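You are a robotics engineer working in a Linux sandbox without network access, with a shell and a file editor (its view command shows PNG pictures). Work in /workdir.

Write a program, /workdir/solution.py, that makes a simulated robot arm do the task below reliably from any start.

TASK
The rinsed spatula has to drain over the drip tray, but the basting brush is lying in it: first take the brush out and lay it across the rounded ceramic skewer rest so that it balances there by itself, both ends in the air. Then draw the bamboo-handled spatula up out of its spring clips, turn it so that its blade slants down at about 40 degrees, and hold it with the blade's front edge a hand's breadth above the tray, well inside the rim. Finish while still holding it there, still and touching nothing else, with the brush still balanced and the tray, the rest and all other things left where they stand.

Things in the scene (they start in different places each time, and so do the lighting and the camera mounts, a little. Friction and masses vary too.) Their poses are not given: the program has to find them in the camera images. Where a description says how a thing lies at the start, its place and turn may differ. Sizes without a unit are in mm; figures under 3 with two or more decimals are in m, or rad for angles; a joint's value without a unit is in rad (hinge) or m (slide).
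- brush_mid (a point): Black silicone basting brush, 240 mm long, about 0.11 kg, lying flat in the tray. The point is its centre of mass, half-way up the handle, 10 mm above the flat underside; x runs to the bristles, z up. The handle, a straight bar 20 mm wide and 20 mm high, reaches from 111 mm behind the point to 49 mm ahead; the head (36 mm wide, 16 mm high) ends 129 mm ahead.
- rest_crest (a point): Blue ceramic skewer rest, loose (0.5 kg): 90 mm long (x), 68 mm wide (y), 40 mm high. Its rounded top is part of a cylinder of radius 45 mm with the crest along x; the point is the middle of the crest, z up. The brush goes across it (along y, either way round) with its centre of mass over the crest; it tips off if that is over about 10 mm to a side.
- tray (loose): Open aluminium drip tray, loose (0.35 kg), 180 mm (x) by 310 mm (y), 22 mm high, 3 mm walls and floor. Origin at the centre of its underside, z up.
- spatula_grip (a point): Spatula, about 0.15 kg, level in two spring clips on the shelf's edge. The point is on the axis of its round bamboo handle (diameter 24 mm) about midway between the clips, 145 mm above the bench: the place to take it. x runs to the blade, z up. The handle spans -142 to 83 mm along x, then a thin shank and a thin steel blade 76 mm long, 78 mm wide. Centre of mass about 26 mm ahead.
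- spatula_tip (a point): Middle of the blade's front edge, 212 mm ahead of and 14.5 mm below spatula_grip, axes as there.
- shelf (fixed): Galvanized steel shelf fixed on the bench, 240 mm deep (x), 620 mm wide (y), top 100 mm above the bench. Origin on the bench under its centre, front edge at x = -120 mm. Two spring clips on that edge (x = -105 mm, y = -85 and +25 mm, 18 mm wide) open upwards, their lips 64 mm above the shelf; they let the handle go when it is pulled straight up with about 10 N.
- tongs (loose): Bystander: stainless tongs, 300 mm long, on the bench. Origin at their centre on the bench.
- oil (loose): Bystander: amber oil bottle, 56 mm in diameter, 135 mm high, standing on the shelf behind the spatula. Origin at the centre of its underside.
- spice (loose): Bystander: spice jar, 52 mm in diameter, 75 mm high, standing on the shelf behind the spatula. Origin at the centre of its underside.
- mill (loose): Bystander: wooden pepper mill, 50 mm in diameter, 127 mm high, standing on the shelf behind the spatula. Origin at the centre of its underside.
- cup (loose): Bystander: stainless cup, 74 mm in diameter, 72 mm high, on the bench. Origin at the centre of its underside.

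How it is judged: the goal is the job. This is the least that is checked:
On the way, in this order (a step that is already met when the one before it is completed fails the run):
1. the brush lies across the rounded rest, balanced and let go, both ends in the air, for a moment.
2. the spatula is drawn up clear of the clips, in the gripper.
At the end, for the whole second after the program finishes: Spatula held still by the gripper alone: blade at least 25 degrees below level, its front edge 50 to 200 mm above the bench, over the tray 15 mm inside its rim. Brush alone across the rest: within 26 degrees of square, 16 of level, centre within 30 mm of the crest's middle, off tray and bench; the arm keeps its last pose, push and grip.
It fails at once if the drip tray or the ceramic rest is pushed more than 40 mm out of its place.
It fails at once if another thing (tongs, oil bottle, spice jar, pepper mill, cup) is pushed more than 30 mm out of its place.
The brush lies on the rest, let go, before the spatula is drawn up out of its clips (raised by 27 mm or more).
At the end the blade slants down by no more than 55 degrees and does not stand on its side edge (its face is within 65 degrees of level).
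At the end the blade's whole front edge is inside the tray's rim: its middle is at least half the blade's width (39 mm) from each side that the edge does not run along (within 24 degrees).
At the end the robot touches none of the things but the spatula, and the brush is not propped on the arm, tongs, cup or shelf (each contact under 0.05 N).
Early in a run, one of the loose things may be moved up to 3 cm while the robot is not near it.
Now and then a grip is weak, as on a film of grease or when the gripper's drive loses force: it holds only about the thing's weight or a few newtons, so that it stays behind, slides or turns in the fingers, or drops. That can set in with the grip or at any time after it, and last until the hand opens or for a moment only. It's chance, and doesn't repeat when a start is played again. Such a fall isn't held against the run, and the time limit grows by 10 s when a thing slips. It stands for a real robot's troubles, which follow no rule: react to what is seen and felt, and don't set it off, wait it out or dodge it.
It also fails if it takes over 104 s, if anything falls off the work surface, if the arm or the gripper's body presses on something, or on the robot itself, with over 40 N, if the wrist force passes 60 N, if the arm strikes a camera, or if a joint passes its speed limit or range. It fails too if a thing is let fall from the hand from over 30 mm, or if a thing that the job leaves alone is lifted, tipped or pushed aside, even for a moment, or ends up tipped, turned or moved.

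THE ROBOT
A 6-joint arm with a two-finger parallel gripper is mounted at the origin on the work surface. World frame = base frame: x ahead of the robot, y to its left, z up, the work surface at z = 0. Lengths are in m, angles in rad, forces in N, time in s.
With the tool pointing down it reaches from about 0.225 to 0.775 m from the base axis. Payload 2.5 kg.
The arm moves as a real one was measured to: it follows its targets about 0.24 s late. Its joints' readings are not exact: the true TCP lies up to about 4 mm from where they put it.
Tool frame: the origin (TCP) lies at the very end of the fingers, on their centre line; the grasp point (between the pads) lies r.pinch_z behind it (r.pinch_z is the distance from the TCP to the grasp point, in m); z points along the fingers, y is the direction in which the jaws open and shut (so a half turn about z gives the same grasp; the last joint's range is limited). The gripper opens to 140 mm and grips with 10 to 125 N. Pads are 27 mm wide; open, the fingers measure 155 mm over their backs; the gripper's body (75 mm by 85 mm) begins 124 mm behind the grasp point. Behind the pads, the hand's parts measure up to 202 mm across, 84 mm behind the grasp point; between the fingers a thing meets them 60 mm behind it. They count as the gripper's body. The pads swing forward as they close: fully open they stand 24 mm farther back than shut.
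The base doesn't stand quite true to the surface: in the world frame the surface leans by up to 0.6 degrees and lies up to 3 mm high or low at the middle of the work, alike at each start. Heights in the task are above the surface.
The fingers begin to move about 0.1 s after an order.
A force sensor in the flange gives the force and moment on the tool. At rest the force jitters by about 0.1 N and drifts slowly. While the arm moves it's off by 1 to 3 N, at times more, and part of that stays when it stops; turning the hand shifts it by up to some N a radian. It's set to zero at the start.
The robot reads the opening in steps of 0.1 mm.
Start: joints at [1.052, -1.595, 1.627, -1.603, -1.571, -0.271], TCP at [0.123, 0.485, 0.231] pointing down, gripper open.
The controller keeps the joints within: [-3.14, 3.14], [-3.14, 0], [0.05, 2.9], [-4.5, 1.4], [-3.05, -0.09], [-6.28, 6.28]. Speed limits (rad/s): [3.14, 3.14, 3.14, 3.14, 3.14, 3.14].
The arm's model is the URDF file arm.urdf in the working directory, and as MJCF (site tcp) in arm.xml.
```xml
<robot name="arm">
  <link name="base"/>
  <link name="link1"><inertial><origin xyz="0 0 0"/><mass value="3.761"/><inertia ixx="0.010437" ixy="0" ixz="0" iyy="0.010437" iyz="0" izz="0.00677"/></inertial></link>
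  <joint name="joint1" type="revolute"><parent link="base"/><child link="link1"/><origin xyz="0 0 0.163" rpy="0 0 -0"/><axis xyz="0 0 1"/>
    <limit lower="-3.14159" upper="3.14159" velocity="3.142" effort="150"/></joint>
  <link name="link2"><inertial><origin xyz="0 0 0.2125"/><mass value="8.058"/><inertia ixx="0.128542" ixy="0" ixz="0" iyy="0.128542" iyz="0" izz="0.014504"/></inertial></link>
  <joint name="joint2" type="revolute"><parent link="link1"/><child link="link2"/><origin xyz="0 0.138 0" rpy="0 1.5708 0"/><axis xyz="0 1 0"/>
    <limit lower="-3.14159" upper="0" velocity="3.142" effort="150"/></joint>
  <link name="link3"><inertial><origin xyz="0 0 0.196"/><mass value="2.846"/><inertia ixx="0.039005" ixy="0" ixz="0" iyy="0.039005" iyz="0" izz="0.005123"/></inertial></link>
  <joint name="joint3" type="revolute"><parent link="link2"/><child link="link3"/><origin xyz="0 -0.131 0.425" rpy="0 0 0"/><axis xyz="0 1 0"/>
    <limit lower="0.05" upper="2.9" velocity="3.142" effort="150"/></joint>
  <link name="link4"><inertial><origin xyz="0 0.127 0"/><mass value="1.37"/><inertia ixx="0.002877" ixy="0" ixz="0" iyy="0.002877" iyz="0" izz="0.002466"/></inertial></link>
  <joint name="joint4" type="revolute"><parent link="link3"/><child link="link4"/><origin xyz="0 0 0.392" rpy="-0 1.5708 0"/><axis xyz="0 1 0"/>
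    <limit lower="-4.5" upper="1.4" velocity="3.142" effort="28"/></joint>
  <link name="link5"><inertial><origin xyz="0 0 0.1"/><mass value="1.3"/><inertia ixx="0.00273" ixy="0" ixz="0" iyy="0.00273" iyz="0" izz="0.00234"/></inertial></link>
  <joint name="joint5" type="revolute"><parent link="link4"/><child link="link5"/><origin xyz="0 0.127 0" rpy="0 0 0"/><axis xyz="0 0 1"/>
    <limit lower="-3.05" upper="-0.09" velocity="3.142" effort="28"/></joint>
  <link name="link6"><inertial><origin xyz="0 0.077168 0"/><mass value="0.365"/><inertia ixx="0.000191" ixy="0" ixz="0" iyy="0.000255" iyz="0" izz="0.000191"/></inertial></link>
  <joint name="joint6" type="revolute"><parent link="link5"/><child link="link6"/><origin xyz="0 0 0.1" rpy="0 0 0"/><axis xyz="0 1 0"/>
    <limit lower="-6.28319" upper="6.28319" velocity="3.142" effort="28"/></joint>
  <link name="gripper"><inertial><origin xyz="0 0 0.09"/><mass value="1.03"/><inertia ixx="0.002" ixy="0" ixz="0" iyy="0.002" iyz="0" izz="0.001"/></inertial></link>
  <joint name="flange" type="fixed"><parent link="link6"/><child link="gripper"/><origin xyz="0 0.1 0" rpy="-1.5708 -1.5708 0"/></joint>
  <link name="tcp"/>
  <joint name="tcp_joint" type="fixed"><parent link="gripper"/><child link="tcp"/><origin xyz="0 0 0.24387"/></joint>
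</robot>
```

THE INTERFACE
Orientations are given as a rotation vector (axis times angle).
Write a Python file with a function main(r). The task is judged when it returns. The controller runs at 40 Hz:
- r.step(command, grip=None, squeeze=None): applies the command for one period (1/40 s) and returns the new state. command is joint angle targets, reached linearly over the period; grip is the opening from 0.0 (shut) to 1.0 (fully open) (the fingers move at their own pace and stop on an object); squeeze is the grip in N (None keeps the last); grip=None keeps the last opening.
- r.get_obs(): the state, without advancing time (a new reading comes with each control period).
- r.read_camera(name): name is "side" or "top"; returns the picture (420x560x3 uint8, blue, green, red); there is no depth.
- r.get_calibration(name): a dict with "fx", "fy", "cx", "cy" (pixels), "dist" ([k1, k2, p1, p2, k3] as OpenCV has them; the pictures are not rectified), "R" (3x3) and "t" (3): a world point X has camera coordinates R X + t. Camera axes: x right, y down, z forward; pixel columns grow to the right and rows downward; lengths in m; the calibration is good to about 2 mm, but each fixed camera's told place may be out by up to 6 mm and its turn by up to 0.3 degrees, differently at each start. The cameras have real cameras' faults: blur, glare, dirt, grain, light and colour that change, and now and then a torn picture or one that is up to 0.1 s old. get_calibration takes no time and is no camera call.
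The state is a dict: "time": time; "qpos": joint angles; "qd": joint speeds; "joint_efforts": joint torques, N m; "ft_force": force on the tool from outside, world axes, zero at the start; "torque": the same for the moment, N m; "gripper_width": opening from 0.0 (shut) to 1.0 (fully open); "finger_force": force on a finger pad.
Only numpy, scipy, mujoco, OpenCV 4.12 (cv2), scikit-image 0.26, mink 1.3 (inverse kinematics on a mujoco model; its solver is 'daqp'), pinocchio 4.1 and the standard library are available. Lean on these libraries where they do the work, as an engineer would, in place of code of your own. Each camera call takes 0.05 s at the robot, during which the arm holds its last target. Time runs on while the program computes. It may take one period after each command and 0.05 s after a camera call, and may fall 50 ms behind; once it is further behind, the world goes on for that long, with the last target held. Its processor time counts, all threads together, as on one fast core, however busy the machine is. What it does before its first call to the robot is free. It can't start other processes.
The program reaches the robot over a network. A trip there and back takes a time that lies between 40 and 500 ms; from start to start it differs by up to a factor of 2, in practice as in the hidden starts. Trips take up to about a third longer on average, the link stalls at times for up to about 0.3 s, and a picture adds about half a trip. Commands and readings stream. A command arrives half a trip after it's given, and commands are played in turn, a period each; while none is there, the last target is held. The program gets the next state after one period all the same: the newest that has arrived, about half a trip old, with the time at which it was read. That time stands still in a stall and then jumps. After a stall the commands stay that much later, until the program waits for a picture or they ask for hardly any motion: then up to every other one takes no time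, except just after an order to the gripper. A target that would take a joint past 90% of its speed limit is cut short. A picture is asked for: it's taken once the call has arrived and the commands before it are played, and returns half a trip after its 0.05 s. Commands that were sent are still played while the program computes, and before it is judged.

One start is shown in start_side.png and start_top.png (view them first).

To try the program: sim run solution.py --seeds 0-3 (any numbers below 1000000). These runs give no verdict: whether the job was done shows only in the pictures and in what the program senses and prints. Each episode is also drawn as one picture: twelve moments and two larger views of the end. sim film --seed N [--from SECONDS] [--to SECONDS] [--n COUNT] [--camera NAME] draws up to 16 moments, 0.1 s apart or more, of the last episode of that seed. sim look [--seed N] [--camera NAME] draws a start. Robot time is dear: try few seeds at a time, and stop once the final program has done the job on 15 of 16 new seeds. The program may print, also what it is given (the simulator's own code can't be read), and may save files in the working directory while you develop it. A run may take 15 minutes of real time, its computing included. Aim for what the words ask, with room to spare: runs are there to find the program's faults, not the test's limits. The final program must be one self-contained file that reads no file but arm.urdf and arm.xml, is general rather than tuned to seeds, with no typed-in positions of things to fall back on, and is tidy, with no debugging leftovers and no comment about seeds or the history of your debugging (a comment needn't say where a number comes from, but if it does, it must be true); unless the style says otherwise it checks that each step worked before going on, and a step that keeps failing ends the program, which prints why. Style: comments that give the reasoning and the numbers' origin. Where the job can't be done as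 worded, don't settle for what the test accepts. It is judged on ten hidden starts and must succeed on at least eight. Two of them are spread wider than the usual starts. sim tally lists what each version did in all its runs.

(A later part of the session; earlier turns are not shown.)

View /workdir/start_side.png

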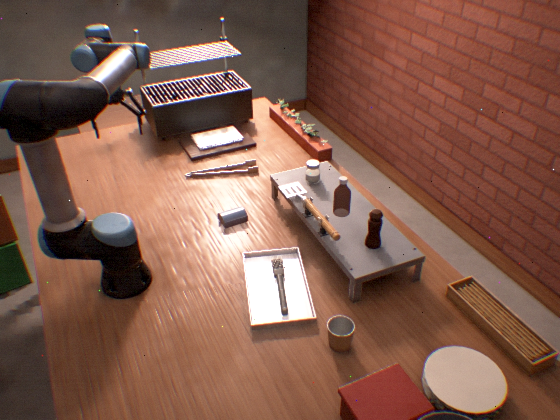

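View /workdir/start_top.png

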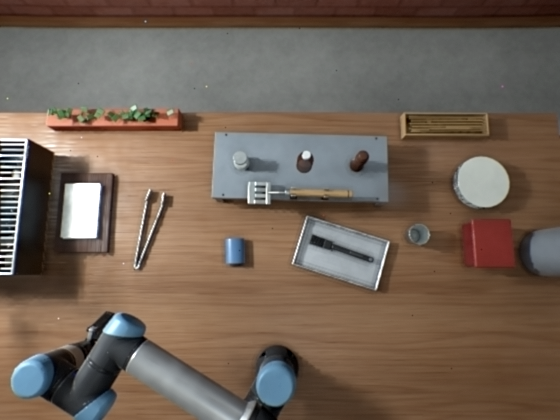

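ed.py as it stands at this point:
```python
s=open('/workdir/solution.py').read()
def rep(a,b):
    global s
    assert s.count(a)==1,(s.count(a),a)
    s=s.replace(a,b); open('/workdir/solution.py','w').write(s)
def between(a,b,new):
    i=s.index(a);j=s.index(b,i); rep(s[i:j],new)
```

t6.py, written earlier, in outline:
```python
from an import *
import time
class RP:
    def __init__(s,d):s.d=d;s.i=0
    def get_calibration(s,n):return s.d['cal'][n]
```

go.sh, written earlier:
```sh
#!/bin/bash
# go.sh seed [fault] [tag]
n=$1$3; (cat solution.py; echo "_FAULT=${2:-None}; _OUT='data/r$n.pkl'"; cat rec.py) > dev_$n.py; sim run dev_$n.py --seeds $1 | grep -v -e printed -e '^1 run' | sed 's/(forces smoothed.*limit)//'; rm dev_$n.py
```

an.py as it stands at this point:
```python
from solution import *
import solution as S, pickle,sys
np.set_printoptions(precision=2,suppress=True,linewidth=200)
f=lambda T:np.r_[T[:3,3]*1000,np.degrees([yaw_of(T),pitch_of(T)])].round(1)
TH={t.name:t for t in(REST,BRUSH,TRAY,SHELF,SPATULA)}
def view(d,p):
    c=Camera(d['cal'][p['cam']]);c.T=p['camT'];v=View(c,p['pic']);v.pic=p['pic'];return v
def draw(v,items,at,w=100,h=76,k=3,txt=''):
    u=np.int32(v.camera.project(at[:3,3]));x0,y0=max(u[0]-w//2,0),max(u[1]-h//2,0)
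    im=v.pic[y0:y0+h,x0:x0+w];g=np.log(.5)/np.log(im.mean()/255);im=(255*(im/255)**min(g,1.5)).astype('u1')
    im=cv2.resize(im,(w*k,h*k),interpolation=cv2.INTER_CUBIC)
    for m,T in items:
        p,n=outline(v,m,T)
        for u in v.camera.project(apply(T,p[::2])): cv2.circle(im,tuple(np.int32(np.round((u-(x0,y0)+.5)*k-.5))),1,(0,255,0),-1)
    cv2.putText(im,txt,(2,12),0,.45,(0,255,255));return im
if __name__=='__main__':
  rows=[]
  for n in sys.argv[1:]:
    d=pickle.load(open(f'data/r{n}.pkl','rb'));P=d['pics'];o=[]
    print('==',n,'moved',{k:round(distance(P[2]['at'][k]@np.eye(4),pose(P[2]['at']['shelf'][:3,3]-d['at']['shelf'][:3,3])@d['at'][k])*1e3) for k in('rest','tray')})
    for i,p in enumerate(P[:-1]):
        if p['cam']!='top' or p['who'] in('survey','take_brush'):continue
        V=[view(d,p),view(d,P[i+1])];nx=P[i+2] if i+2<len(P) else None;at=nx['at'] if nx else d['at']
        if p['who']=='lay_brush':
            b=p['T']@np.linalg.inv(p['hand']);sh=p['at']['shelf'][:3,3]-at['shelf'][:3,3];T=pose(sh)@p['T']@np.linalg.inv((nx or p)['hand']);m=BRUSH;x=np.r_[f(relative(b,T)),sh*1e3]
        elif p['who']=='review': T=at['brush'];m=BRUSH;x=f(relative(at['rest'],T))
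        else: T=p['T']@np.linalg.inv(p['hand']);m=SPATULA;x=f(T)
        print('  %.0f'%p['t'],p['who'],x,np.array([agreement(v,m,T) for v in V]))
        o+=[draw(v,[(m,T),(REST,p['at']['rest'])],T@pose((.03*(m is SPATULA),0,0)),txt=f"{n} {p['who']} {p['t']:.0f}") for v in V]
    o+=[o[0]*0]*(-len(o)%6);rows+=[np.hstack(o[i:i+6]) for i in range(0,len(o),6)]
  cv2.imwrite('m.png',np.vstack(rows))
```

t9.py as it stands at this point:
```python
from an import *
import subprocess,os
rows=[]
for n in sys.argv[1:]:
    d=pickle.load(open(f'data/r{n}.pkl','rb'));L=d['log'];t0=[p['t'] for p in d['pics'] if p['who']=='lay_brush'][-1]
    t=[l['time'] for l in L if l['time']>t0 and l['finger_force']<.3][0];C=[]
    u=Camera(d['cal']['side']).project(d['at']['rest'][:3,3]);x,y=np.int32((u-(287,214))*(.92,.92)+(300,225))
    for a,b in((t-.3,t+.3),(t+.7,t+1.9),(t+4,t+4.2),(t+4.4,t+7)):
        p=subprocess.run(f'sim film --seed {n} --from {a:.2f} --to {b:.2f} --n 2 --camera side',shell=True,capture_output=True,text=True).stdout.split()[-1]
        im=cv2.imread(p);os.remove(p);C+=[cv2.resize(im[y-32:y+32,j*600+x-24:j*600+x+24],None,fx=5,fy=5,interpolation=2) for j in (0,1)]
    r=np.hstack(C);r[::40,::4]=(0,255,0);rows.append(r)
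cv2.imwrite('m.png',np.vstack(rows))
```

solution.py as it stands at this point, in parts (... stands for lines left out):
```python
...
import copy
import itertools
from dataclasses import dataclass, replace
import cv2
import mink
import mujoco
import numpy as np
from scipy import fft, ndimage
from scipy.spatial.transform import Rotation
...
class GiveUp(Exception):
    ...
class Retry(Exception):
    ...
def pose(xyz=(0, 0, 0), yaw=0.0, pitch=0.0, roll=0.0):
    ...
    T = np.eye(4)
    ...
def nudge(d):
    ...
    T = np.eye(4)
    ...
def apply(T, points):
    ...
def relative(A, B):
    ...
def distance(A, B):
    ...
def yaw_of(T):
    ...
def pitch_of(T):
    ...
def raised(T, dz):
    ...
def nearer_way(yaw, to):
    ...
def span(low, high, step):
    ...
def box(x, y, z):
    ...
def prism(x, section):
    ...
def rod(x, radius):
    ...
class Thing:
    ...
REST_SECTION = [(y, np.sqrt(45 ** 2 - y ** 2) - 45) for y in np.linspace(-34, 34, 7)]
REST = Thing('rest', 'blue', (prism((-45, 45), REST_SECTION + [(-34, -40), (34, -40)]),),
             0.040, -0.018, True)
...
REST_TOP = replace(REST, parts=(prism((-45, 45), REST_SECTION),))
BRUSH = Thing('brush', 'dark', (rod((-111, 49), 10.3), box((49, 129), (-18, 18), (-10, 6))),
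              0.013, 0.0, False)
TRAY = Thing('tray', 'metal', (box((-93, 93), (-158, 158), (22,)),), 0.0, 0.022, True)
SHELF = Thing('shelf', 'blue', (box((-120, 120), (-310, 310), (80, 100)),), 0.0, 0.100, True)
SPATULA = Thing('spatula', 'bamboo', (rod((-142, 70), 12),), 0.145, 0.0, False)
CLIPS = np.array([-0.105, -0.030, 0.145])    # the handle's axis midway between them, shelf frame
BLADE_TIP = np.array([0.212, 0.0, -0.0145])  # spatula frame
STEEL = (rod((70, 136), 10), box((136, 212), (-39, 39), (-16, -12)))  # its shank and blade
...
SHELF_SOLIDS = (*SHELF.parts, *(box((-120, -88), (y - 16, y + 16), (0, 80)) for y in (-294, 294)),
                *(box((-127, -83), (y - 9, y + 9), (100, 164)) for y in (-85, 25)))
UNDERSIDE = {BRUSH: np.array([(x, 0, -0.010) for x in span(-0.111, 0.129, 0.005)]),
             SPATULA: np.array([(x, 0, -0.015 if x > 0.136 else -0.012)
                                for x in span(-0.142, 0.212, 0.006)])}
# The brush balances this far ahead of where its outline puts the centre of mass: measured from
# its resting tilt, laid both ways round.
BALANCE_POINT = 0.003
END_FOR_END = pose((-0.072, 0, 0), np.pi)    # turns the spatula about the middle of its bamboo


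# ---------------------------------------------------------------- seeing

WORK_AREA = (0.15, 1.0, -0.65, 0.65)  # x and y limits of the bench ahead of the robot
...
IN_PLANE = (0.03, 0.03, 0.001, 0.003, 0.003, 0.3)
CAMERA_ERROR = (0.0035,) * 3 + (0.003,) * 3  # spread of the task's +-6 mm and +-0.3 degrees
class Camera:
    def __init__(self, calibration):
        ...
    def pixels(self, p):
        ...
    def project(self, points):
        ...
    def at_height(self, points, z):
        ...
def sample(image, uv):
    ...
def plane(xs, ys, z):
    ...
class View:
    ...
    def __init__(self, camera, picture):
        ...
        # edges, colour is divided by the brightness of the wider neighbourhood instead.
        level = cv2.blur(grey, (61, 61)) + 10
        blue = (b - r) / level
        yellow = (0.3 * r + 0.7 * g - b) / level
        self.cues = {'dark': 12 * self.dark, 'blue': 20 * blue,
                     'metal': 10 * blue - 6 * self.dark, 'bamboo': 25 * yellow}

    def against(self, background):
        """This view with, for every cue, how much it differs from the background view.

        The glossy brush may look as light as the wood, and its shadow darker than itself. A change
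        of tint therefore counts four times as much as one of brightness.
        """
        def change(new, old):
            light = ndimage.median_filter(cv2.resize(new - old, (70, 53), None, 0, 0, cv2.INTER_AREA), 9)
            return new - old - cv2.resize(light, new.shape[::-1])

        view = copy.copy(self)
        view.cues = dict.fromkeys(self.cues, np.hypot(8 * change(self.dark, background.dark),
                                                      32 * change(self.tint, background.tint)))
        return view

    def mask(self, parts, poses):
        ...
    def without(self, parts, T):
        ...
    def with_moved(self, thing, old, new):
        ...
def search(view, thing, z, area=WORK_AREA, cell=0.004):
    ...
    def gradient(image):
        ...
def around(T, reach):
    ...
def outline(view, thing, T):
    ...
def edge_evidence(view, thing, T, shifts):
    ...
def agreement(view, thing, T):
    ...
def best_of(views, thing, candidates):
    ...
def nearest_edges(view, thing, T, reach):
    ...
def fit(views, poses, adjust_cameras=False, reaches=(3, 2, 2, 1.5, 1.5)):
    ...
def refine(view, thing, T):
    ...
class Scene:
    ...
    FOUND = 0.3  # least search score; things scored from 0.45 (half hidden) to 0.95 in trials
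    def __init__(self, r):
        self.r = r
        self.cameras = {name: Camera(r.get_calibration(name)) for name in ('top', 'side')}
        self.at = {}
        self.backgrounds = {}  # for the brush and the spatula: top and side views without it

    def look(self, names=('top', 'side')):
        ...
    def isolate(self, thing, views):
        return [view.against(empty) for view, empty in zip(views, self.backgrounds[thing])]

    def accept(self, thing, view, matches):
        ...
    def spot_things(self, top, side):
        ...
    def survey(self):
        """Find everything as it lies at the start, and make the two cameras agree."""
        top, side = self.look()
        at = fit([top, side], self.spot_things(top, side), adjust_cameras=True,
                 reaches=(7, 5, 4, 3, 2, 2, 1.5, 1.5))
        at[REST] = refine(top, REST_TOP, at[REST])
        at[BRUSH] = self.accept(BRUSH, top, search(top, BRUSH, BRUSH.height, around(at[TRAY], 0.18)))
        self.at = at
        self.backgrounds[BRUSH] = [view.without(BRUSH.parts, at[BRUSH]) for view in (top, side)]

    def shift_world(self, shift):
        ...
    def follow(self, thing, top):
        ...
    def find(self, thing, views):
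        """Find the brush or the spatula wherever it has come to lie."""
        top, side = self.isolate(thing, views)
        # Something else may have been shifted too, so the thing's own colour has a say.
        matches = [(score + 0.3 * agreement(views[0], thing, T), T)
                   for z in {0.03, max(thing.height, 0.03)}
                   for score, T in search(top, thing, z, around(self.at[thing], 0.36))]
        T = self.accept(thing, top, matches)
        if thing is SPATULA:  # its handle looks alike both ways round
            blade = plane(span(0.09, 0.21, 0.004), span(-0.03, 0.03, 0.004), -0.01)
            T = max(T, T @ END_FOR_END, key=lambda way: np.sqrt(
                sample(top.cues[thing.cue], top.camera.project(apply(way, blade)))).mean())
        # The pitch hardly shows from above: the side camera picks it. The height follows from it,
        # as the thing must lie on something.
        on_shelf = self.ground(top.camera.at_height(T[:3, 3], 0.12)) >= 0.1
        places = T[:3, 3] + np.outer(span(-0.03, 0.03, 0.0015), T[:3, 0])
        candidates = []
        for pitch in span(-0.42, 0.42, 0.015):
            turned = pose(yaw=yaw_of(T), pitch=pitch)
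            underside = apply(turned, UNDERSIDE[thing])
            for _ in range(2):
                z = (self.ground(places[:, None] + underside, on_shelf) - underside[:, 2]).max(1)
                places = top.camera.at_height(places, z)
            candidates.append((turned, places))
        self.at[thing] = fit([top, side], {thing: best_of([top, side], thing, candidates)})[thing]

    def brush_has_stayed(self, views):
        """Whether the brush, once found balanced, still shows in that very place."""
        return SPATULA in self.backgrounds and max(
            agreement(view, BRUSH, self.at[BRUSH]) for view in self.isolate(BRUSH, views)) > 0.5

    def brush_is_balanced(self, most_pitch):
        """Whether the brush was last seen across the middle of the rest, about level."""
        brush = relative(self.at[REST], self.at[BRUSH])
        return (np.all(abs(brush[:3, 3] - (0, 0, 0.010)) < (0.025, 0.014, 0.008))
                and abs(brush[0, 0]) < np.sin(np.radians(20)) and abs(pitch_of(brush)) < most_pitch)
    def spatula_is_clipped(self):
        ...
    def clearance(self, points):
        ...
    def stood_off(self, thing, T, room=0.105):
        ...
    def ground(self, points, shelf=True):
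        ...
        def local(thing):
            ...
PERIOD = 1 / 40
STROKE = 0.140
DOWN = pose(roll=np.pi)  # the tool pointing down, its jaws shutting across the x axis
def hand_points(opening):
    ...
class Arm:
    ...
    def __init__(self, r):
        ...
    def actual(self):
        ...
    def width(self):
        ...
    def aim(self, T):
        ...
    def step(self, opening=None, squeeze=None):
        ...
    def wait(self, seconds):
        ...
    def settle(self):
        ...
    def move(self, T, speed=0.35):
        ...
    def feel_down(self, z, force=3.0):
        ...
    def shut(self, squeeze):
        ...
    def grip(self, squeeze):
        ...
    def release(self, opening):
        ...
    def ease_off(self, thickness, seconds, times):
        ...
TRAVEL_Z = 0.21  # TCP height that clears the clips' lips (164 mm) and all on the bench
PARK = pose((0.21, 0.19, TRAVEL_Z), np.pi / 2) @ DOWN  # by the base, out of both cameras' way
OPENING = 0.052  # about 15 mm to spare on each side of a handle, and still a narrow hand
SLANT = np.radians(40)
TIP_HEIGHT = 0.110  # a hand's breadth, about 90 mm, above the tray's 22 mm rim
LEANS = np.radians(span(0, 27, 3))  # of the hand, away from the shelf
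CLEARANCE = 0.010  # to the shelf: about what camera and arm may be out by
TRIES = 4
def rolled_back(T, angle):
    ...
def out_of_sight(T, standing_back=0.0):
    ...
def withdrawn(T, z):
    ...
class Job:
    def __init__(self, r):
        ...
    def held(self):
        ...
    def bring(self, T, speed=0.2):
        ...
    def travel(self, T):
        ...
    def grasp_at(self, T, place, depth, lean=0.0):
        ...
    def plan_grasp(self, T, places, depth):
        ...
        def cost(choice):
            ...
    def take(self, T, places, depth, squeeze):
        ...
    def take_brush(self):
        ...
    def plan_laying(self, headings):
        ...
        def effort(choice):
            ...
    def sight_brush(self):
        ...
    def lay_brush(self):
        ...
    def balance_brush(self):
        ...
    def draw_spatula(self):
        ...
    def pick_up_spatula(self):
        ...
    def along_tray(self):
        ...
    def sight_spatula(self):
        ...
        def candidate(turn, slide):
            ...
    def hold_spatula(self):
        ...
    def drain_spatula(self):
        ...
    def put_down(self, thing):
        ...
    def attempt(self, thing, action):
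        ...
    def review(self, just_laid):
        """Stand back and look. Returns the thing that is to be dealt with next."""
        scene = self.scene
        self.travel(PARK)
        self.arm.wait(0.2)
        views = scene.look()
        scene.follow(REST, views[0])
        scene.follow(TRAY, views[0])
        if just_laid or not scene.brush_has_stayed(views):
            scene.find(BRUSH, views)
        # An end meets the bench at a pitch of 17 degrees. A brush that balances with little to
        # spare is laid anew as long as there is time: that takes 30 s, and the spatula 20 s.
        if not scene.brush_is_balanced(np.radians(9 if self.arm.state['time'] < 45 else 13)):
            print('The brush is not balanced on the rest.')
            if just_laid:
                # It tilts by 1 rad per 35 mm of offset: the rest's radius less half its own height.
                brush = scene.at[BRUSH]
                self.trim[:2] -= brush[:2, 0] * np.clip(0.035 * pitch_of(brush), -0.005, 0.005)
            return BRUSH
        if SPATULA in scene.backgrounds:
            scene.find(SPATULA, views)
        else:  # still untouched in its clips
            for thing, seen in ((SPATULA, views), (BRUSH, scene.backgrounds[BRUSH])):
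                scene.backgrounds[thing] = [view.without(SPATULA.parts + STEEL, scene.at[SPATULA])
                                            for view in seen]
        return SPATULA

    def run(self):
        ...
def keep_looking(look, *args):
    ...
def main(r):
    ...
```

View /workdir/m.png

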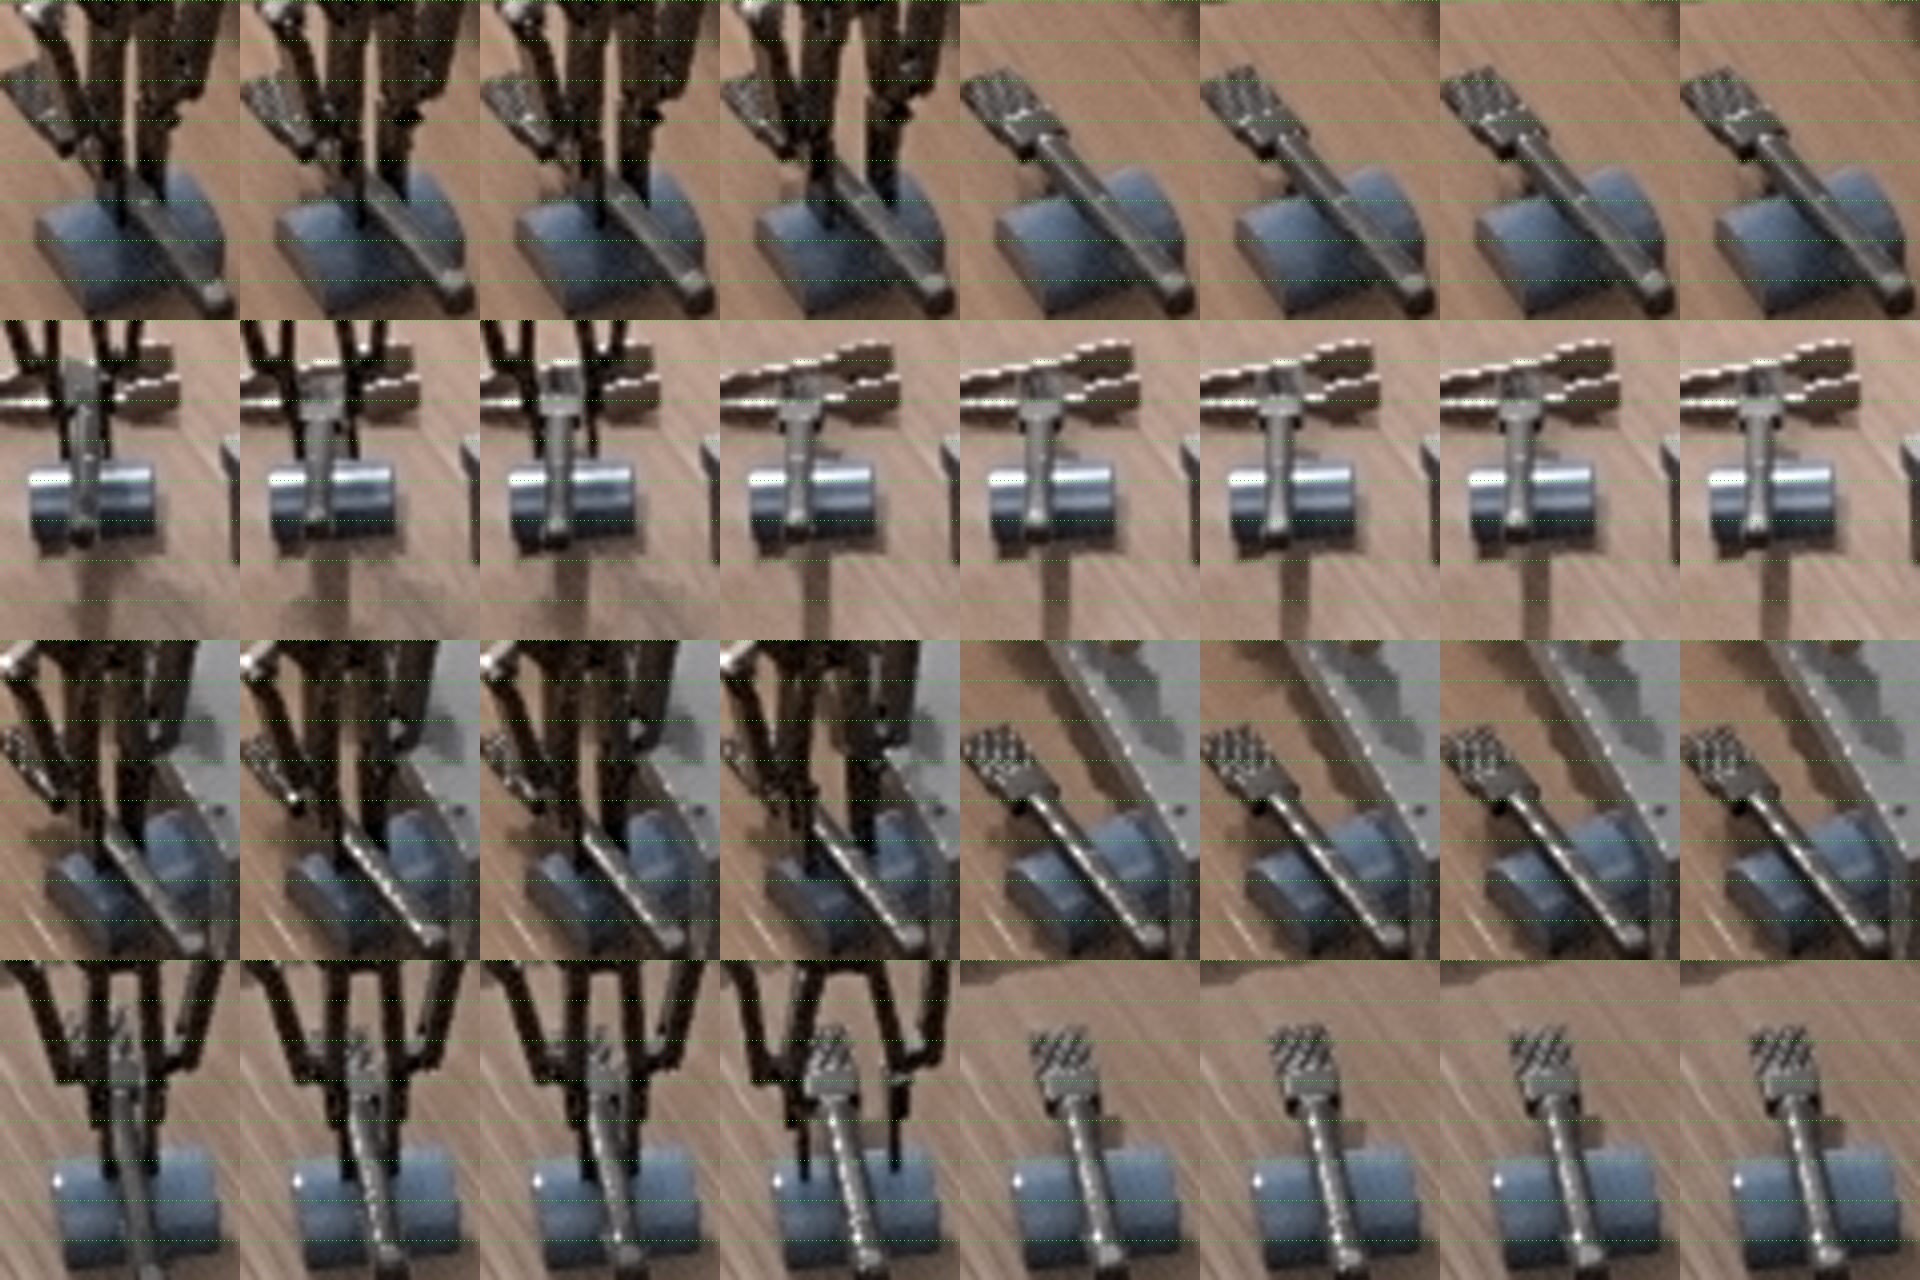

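```bash
cd /workdir; python3 - <<'E'
from ed import *
rep("BALANCE_POINT = 0.003","BALANCE_POINT = 0.004");rep("np.radians(9 if","np.radians(10 if")
t=open('an.py').read()
t=t.replace("        elif p['who']=='review':","        elif p['who']=='review' and distance(at['spatula'],p['at']['spatula'])>1e-5: T=at['spatula'];m=SPATULA;x=f(T)\n        elif p['who']=='review':")
t=t.replace("else: T=p['T']@np.linalg.inv(p['hand'])","else: T=p['T']@np.linalg.inv((nx or p)['hand'])");open('an.py','w').write(t)
E
./go.sh 22 "(2,1.5,'weak')" & ./go.sh 23 "(2,2.6,'open',34,10)" & wait; ./go.sh 24 "(2,5.5,'open',34,10)" & ./go.sh 25 "(2,5.3,'open',24.6,4)" & wait;  python3 an.py 22 23 24 25
```

View /workdir/m.png

```text
seed 23: ran (76.23 s, 2.41 s of it while the program computed)
  peaks : {'wrist_N': 15.12, 'joint_speed': 0.54}
    [0 take_brush] [19 lay_brush] [33 review] [36 draw_spatula] 48 s, spatula: it slipped out of the fingers.
    [49 review] [52 pick_up_spatula] [72 sight_spatula] DONE
seed 23 drawn, picture: /workdir/pics/film_46_23.png
seed 22: ran (100.22 s, 4.08 s of it while the program computed)
  peaks : {'wrist_N': 21.1, 'joint_speed': 0.34}
    [0 take_brush] [14 lay_brush] [27 review] [30 draw_spatula] 40 s, spatula: the grip lost its force.
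    [40 put_down] [41 sight_spatula] [48 review] [50 pick_up_spatula] 63 s, spatula: the fingers did not shut on the handle.
    [63 review] [66 pick_up_spatula] 79 s, spatula: the fingers did not shut on the handle.
    [79 review] [82 pick_up_spatula] 95 s, spatula: the fingers did not shut on the handle.
    [95 review] STOP 4 tries with the spatula have failed
seed 22 drawn, picture: /workdir/pics/film_45_22.png
seed 25: ran (52.56 s, 1.72 s of it while the program computed)
  peaks : {'wrist_N': 19.09, 'joint_speed': 0.54}
    [0 take_brush] [19 lay_brush] [33 review] [35 draw_spatula] [49 sight_spatula] DONE
seed 25 drawn, picture: /workdir/pics/film_48_25.png
seed 24: ran (101.94 s, 4.12 s of it while the program computed)
  peaks : {'wrist_N': 14.62, 'joint_speed': 0.51}
    [0 take_brush] [16 lay_brush] [29 review] [32 draw_spatula] [45 sight_spatula] 47 s, spatula: the grip lost its force.
    [47 put_down] While the spatula was being put down, it slipped out of the fingers.
    [47 review] [49 pick_up_spatula] 63 s, spatula: the fingers did not shut on the handle.
    [64 review] [66 pick_up_spatula] 80 s, spatula: the fingers did not shut on the handle.
    [80 review] [82 pick_up_spatula] 96 s, spatula: the fingers did not shut on the handle.
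    [97 review] STOP 4 tries with the spatula have failed
seed 24 drawn, picture: /workdir/pics/film_47_24.png
== 22 moved {'rest': 0, 'tray': 0}
  17 lay_brush [ 1.2   1.5   0.9   0.   -0.   -1.59  0.68  0.  ] [0.73 0.56]
  30 review [ 1.7 -9.5  9.2 89.4 -2.6] [0.65 0.51]
  41 sight_spatula [377.  110.7 205.   85.1   0. ] [0.2  0.62]
  50 review [560.6 -63.6 135.8  90.4  -9.5] [-0.23 -0.05]
  66 review [558.2 -58.2 145.9  88.9   0.9] [-0.22  0.05]
  82 review [558.4 -58.1 144.5  89.3  -0.8] [-0.24  0.01]
  98 review [558.9 -58.4 144.5  89.1  -0.8] [-0.26  0.02]
== 23 moved {'rest': 0, 'tray': 0}
  23 lay_brush [-1.2  -0.5  -0.3  -0.    0.    0.6  -0.16  0.  ] [0.72 0.35]
  36 review [ 491.2 -231.6  205.1   93.6    0. ] [0.08 0.14]
  52 review [ 499.4 -212.8   39.6   92.3    0.8] [0.65 0.89]
  73 sight_spatula [ 469.9 -328.1  257.4   95.2   40. ] [0.38 0.26]
== 24 moved {'rest': 0, 'tray': 0}
  20 lay_brush [-1.2  3.   1.8  0.  -0.  -3.5  0.4  0. ] [0.76 0.22]
  32 review [ 1.2  0.3 10.5 89.3  3.4] [0.57 0.15]
  45 sight_spatula [ 472.7 -329.8  257.4   79.2   40. ] [ 0.48 -0.22]
  50 review [591.7 -73.9 144.5  91.8  -0. ] [-0.11  0.03]
  66 review [587.6  42.9 136.  -85.4 -13.8] [-0.24 -0.06]
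  83 review [587.5  43.9 136.  -85.3 -13.8] [-0.24 -0.04]
  99 review [587.7  38.  137.  -86.1 -14.6] [-0.23 -0.1 ]
== 25 moved {'rest': 0, 'tray': 0}
  23 lay_brush [-1.1  -0.7  -0.4   0.   -0.    0.75  0.28  0.  ] [0.69 0.36]
  36 review [-0.5 -4.  10.1 89.9 -2.6] [0.7  0.68]
  49 sight_spatula [ 421.4 -339.8  257.4   93.2   40. ] [0.52 0.22]
```

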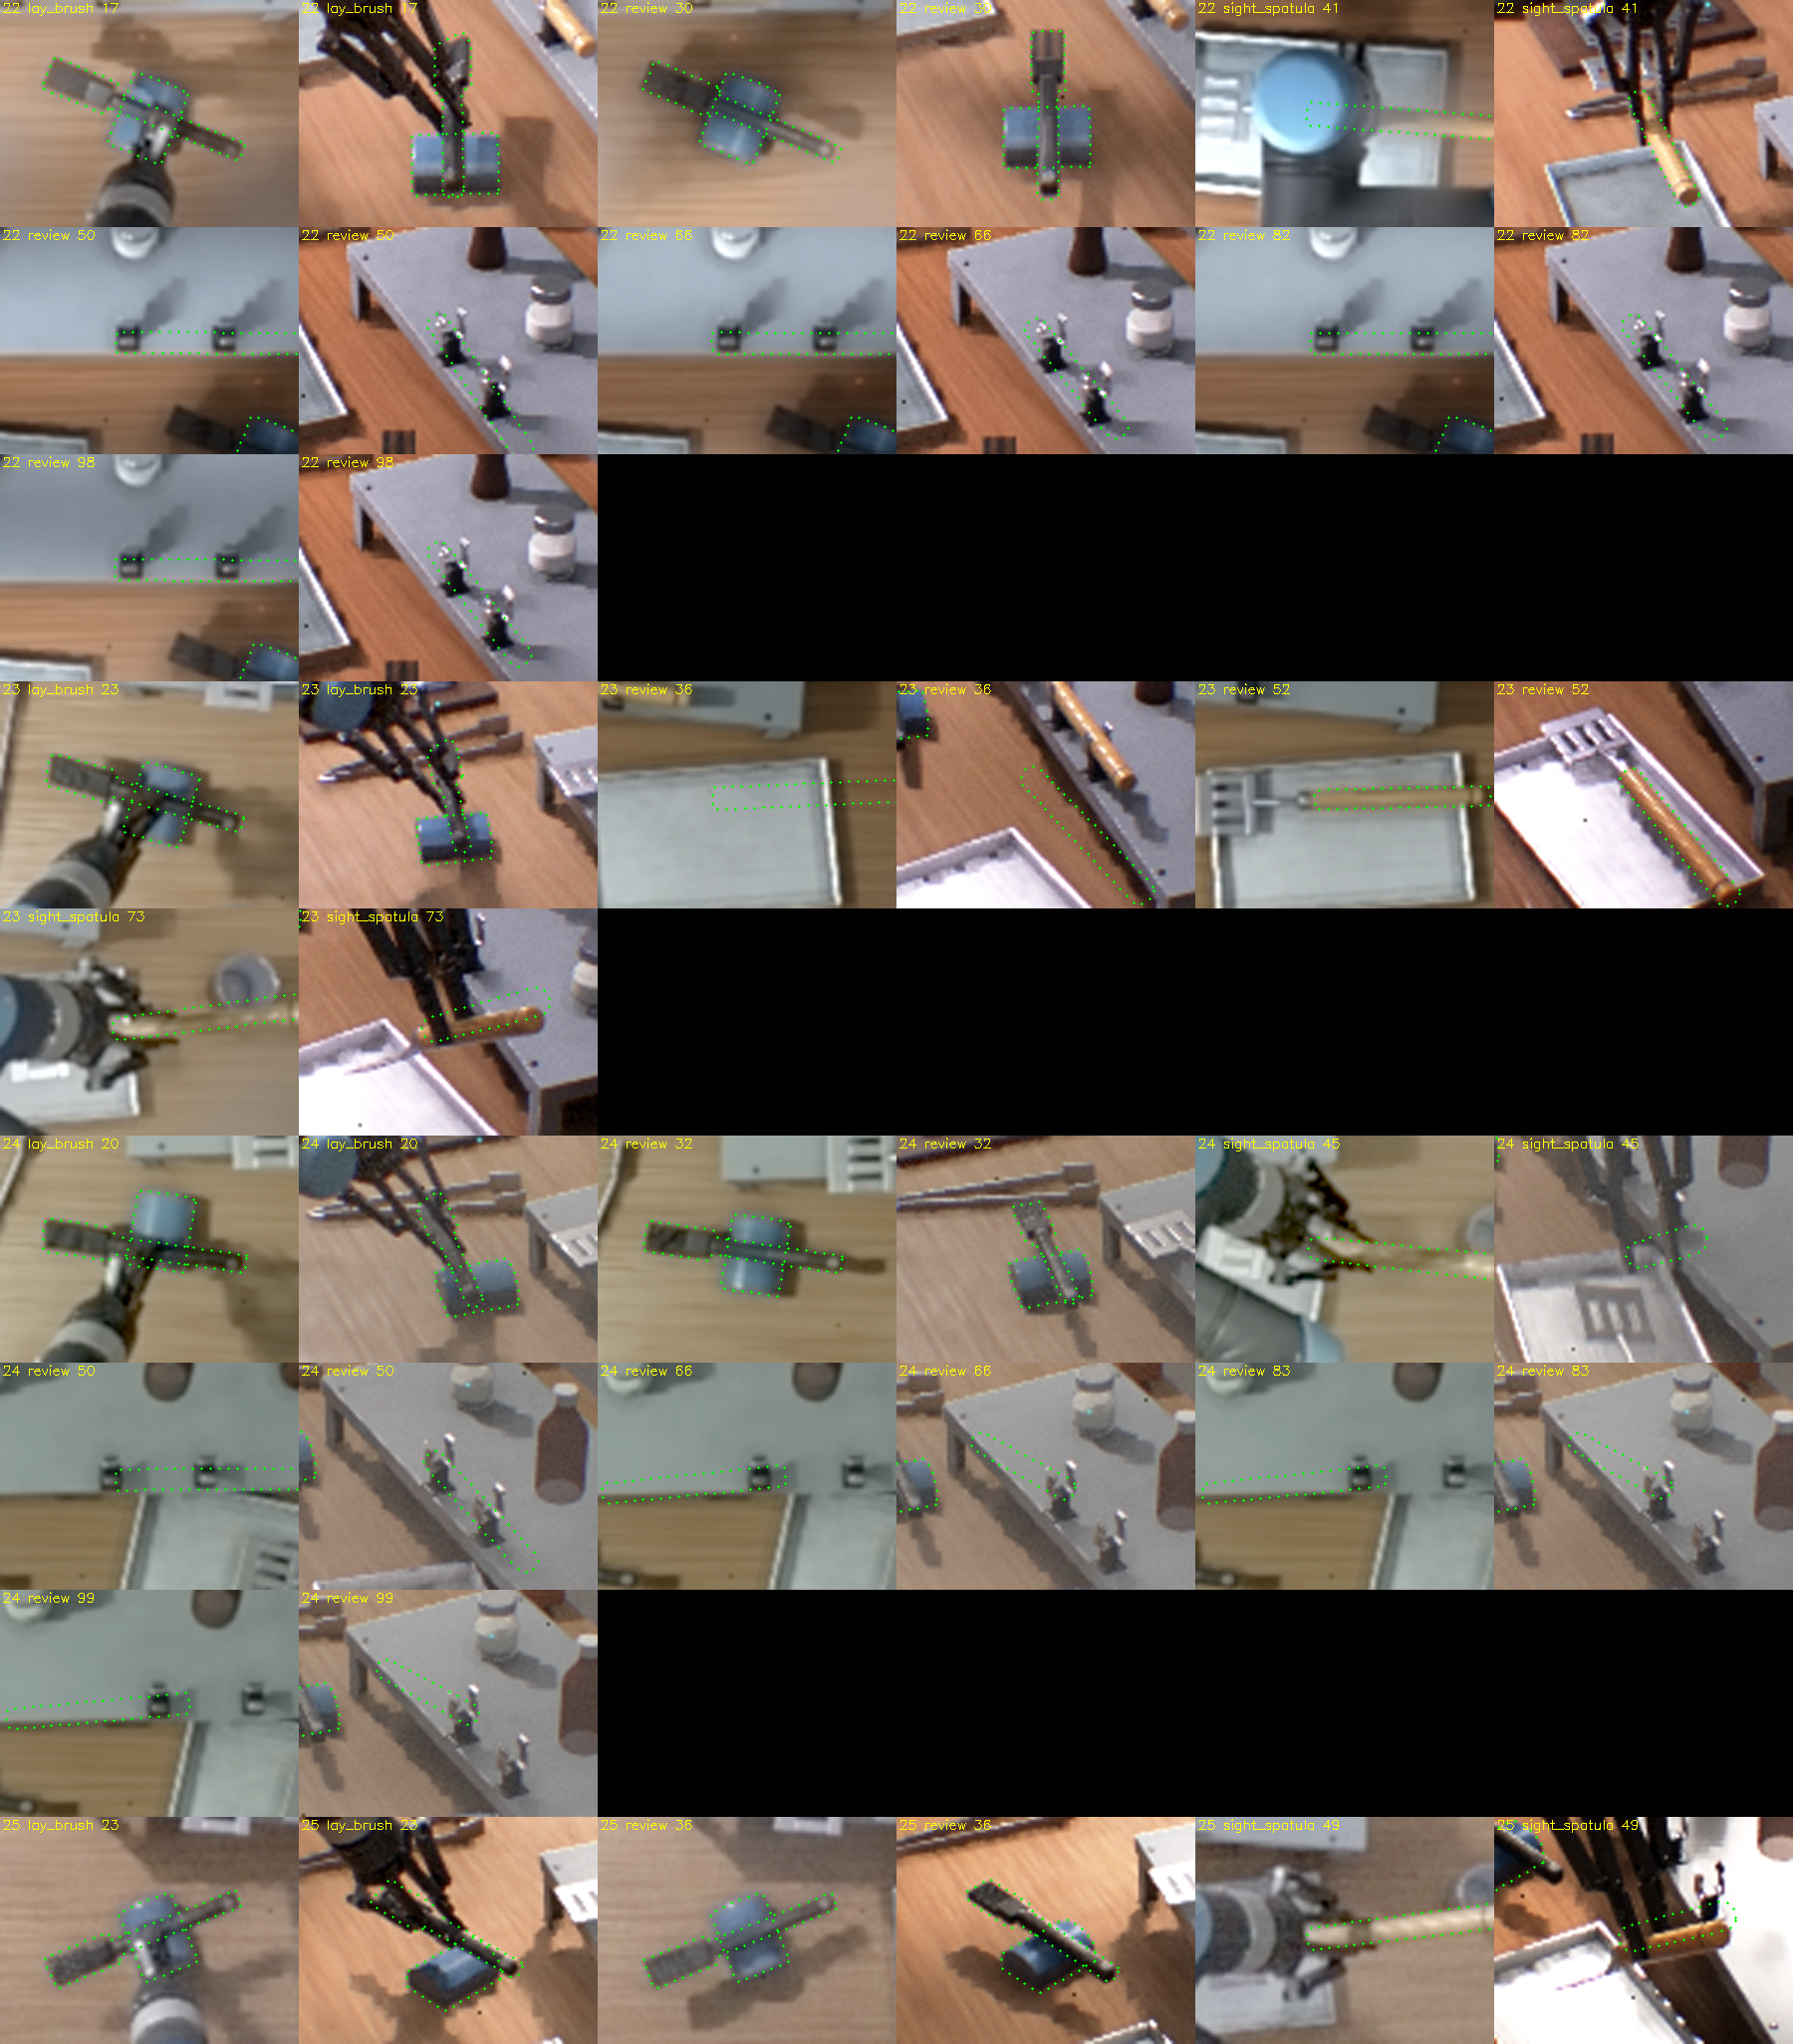

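```bash
cd /workdir; python3 - <<'E'
from ed import *
rep("def against(self, background):","def against(self, background, warm_only):")
rep("""        of tint therefore counts four times as much as one of brightness.
""","""        of tint therefore counts four times as much as one of brightness. `warm_only` is for the
        bamboo: it leaves out what is grey or black, such as the fingers and the empty clips.
""")
between("        view = copy.copy(self)","    def mask",'''        changed = np.hypot(8 * change(self.dark, background.dark),
                           32 * change(self.tint, background.tint))
        if warm_only:
            changed *= np.clip(self.cues['bamboo'] / 4, 0, 1)
        view = copy.copy(self)
        view.cues = dict.fromkeys(self.cues, changed)
        return view

''')
rep("return [view.against(empty) for view, empty in zip(views, self.backgrounds[thing])]","return [view.against(empty, warm_only=thing is SPATULA)\n                for view, empty in zip(views, self.backgrounds[thing])]")
rep("score + 0.3 * agreement(views[0], thing, T)","score + 0.4 * agreement(views[0], thing, T)")
between("        if thing is SPATULA:  # its handle","        # The pitch hardly",'''        if thing is SPATULA:  # its handle looks alike both ways round, so look for the blade
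            changed = views[0].against(self.backgrounds[thing][0], warm_only=False).cues[thing.cue]
            blade = plane(span(0.14, 0.21, 0.004), span(-0.035, 0.035, 0.004), -0.01)
            T = max(T, T @ END_FOR_END, key=lambda way: np.median(
                sample(changed, top.camera.project(apply(way, blade)))))
''')
rep('''    def brush_has_stayed(self, views):
        """Whether the brush, once found balanced, still shows in that very place."""
        return SPATULA in self.backgrounds and max(
            agreement(view, BRUSH, self.at[BRUSH]) for view in self.isolate(BRUSH, views)) > 0.5
''','''    def brush_has_stayed(self, views):
        """Whether the brush, once found balanced, still shows in that very place."""
        return SPATULA in self.backgrounds and max(
            agreement(view, BRUSH, self.at[BRUSH]) for view in self.isolate(BRUSH, views)) > 0.45
''')
rep('''            T = max(T, T @ END_FOR_END, key=lambda way: np.median(
                sample(changed, top.camera.project(apply(way, blade)))))
''','''            # On the shelf the steel hardly shows; but still by the clips, it has not turned round.
            home = self.at[SHELF] @ self.spatula_home
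            T = max(T, T @ END_FOR_END, key=lambda way: (
                way[:3, 0] @ home[:3, 0] > 0.9
                and np.linalg.norm(top.camera.at_height(way[:3, 3], home[2, 3]) - home[:3, 3]) < 0.05,
                sample(changed, top.camera.project(apply(way, blade))).mean()))
''')
rep("        self.at = at\n","        self.at, self.spatula_home = at, relative(at[SHELF], at[SPATULA])\n")
rep("        self.at = {}\n","        self.at = {}\n        self.spatula_home = None  # its pose at the start, in the shelf's frame\n")
E
cat > t10.py <<'E'
from t6 import *
o=[]
for n in sys.argv[1:]:
    d=pickle.load(open(f'data/r{n}.pkl','rb'));r=RP(d);sc=Scene(r);sc.survey();P=d['pics'];done=0
    k=[i for i,p in enumerate(P) if p['who']=='lay_brush'][-1]+1
    for i,p in enumerate(P):
        if p['cam']!='top' or i<k:continue
        r.i=i;sc.cameras['top'].T=p['camT'];sc.cameras['side'].T=P[i+1]['camT'];sc.at={TH[a]:b for a,b in p['at'].items()};V=sc.look()
        for v in V:v.pic=v.picture
        if i==k:
            sc.backgrounds[SPATULA]=[v.without(SPATULA.parts+STEEL,sc.at[SPATULA]) for v in V];h=sc.at[SPATULA];sc.find(SPATULA,V);print(n,'in clips',f(relative(h,sc.at[SPATULA])),sc.spatula_is_clipped())
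        elif p['who']=='review' and not done:
            done=1;sc.find(SPATULA,V);T=sc.at[SPATULA];print('    found',f(T));o+=[draw(v,[(SPATULA,T)],T,150,114,2,n) for v in V]
        elif p['who']=='sight_spatula':
            W=[V[0],*sc.isolate(SPATULA,V)];b=p['T']@np.linalg.inv(p['hand']);pv=pose((p['hand'][0,3],0,0))
            def cand(t):
                T=b@pv@pose(pitch=t)@np.linalg.inv(pv);return T,np.array(list(itertools.product(span(-.024,.06,.006),span(-.006,.006,.003),span(-.018,.006,.003))))@T[:3,:3].T
            t=time.time();T=best_of(W,SPATULA,[cand(t) for t in span(-.6,.8,.05)])
            print('    sight',f(relative(b,T)),np.array([agreement(v,SPATULA,x) for x in(b,T) for v in W]),round(time.time()-t,2))
            for v in W[1:]:v.pic=cv2.cvtColor(np.clip(v.cues['dark']*14+20,0,255).astype('u1'),8);o.append(draw(v,[(SPATULA,T)],T@pose((-.04,0,0)),txt=n))
o+=[o[0]*0]*(-len(o)%6);cv2.imwrite('m.png',np.vstack([np.hstack(o[i:i+6]) for i in range(0,len(o),6)]))
E
python3 t10.py 9 11 15 20 21 54 60 90 22 23 24 25
```

View /workdir/m.png

```text
9 in clips [ 1.5 -0.5  0.7  0.2  0.9] True
    sight [-12.6  -0.   -1.3   0.    8.6] [0.36 0.5  0.22 0.54 0.54 0.23] 0.31
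11 in clips [-2.6 -0.4  1.7  0.3  1.7] True
    sight [  5.1  -3.  -17.7   0.    2.9] [0.19 0.33 0.02 0.3  0.3  0.33] 0.29
15 in clips [-1.3 -0.8  1.7 -0.1  1.7] True
    sight [-24.9  -6.    3.3  -0.   17.2] [0.31 0.4  0.3  0.61 0.61 0.21] 0.33
20 in clips [2.1 0.4 0.5 0.1 0. ] True
    sight [ 0.2  3.  -3.8 -0.  -2.9] [0.45 0.38 0.26 0.42 0.58 0.46] 0.33
21 in clips [-1.9 -1.4  0.6  0.5 -1.7] True
    sight [ -2.6  -3.  -16.    0.    8.6] [0.24 0.44 0.03 0.44 0.73 0.25] 0.31
54 in clips [ 0.4 -0.8 -0.7 -0.3  0. ] True
    sight [  4.3  -6.  -16.6   0.    5.7] [0.34 0.37 0.39 0.38 0.66 0.6 ] 0.32
60 in clips [ 0.4 -0.   0.7 -0.4  0.9] True
    sight [ 6.  6. -0. -0.  0.] [0.68 0.02 0.58 0.67 0.6  0.75] 0.45
90 in clips [-0.6  0.1  0.6 -0.5  0.8] True
    sight [ 16.8  -6.  -12.6  -0.    5.7] [0.38 0.32 0.57 0.4  0.37 0.5 ] 0.33
22 in clips [-1.  -1.8 -1.3 -0.1 -0. ] True
    sight [ 0. -3.  0. -0.  0.] [0.2  0.27 0.51 0.15 0.23 0.74] 0.39
    found [376.3 113.9  36.7  84.6   5.1]
23 in clips [-2.5 -2.3 -1.2 -0.1 -0. ] True
    found [ 499.3 -213.2   39.6   92.2    0.8]
    sight [ 17.1   6.  -17.8   0.    2.9] [0.38 0.15 0.09 0.48 0.48 0.44] 0.41
24 in clips [ 0.1 -1.  -0.3 -0.4  0. ] True
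    sight [ -1.4  -3.  -13.2   0.    5.7] [ 0.48  0.53 -0.14  0.48  0.56 -0.01] 0.4
    found [ 459.8 -364.2   32.    76.9   -3.5]
25 in clips [ 1.   0.4  1.2 -0.2  0.9] True
    sight [ 12.   3. -12.  -0.   0.] [0.52 0.4  0.06 0.66 0.72 0.68] 0.41
```

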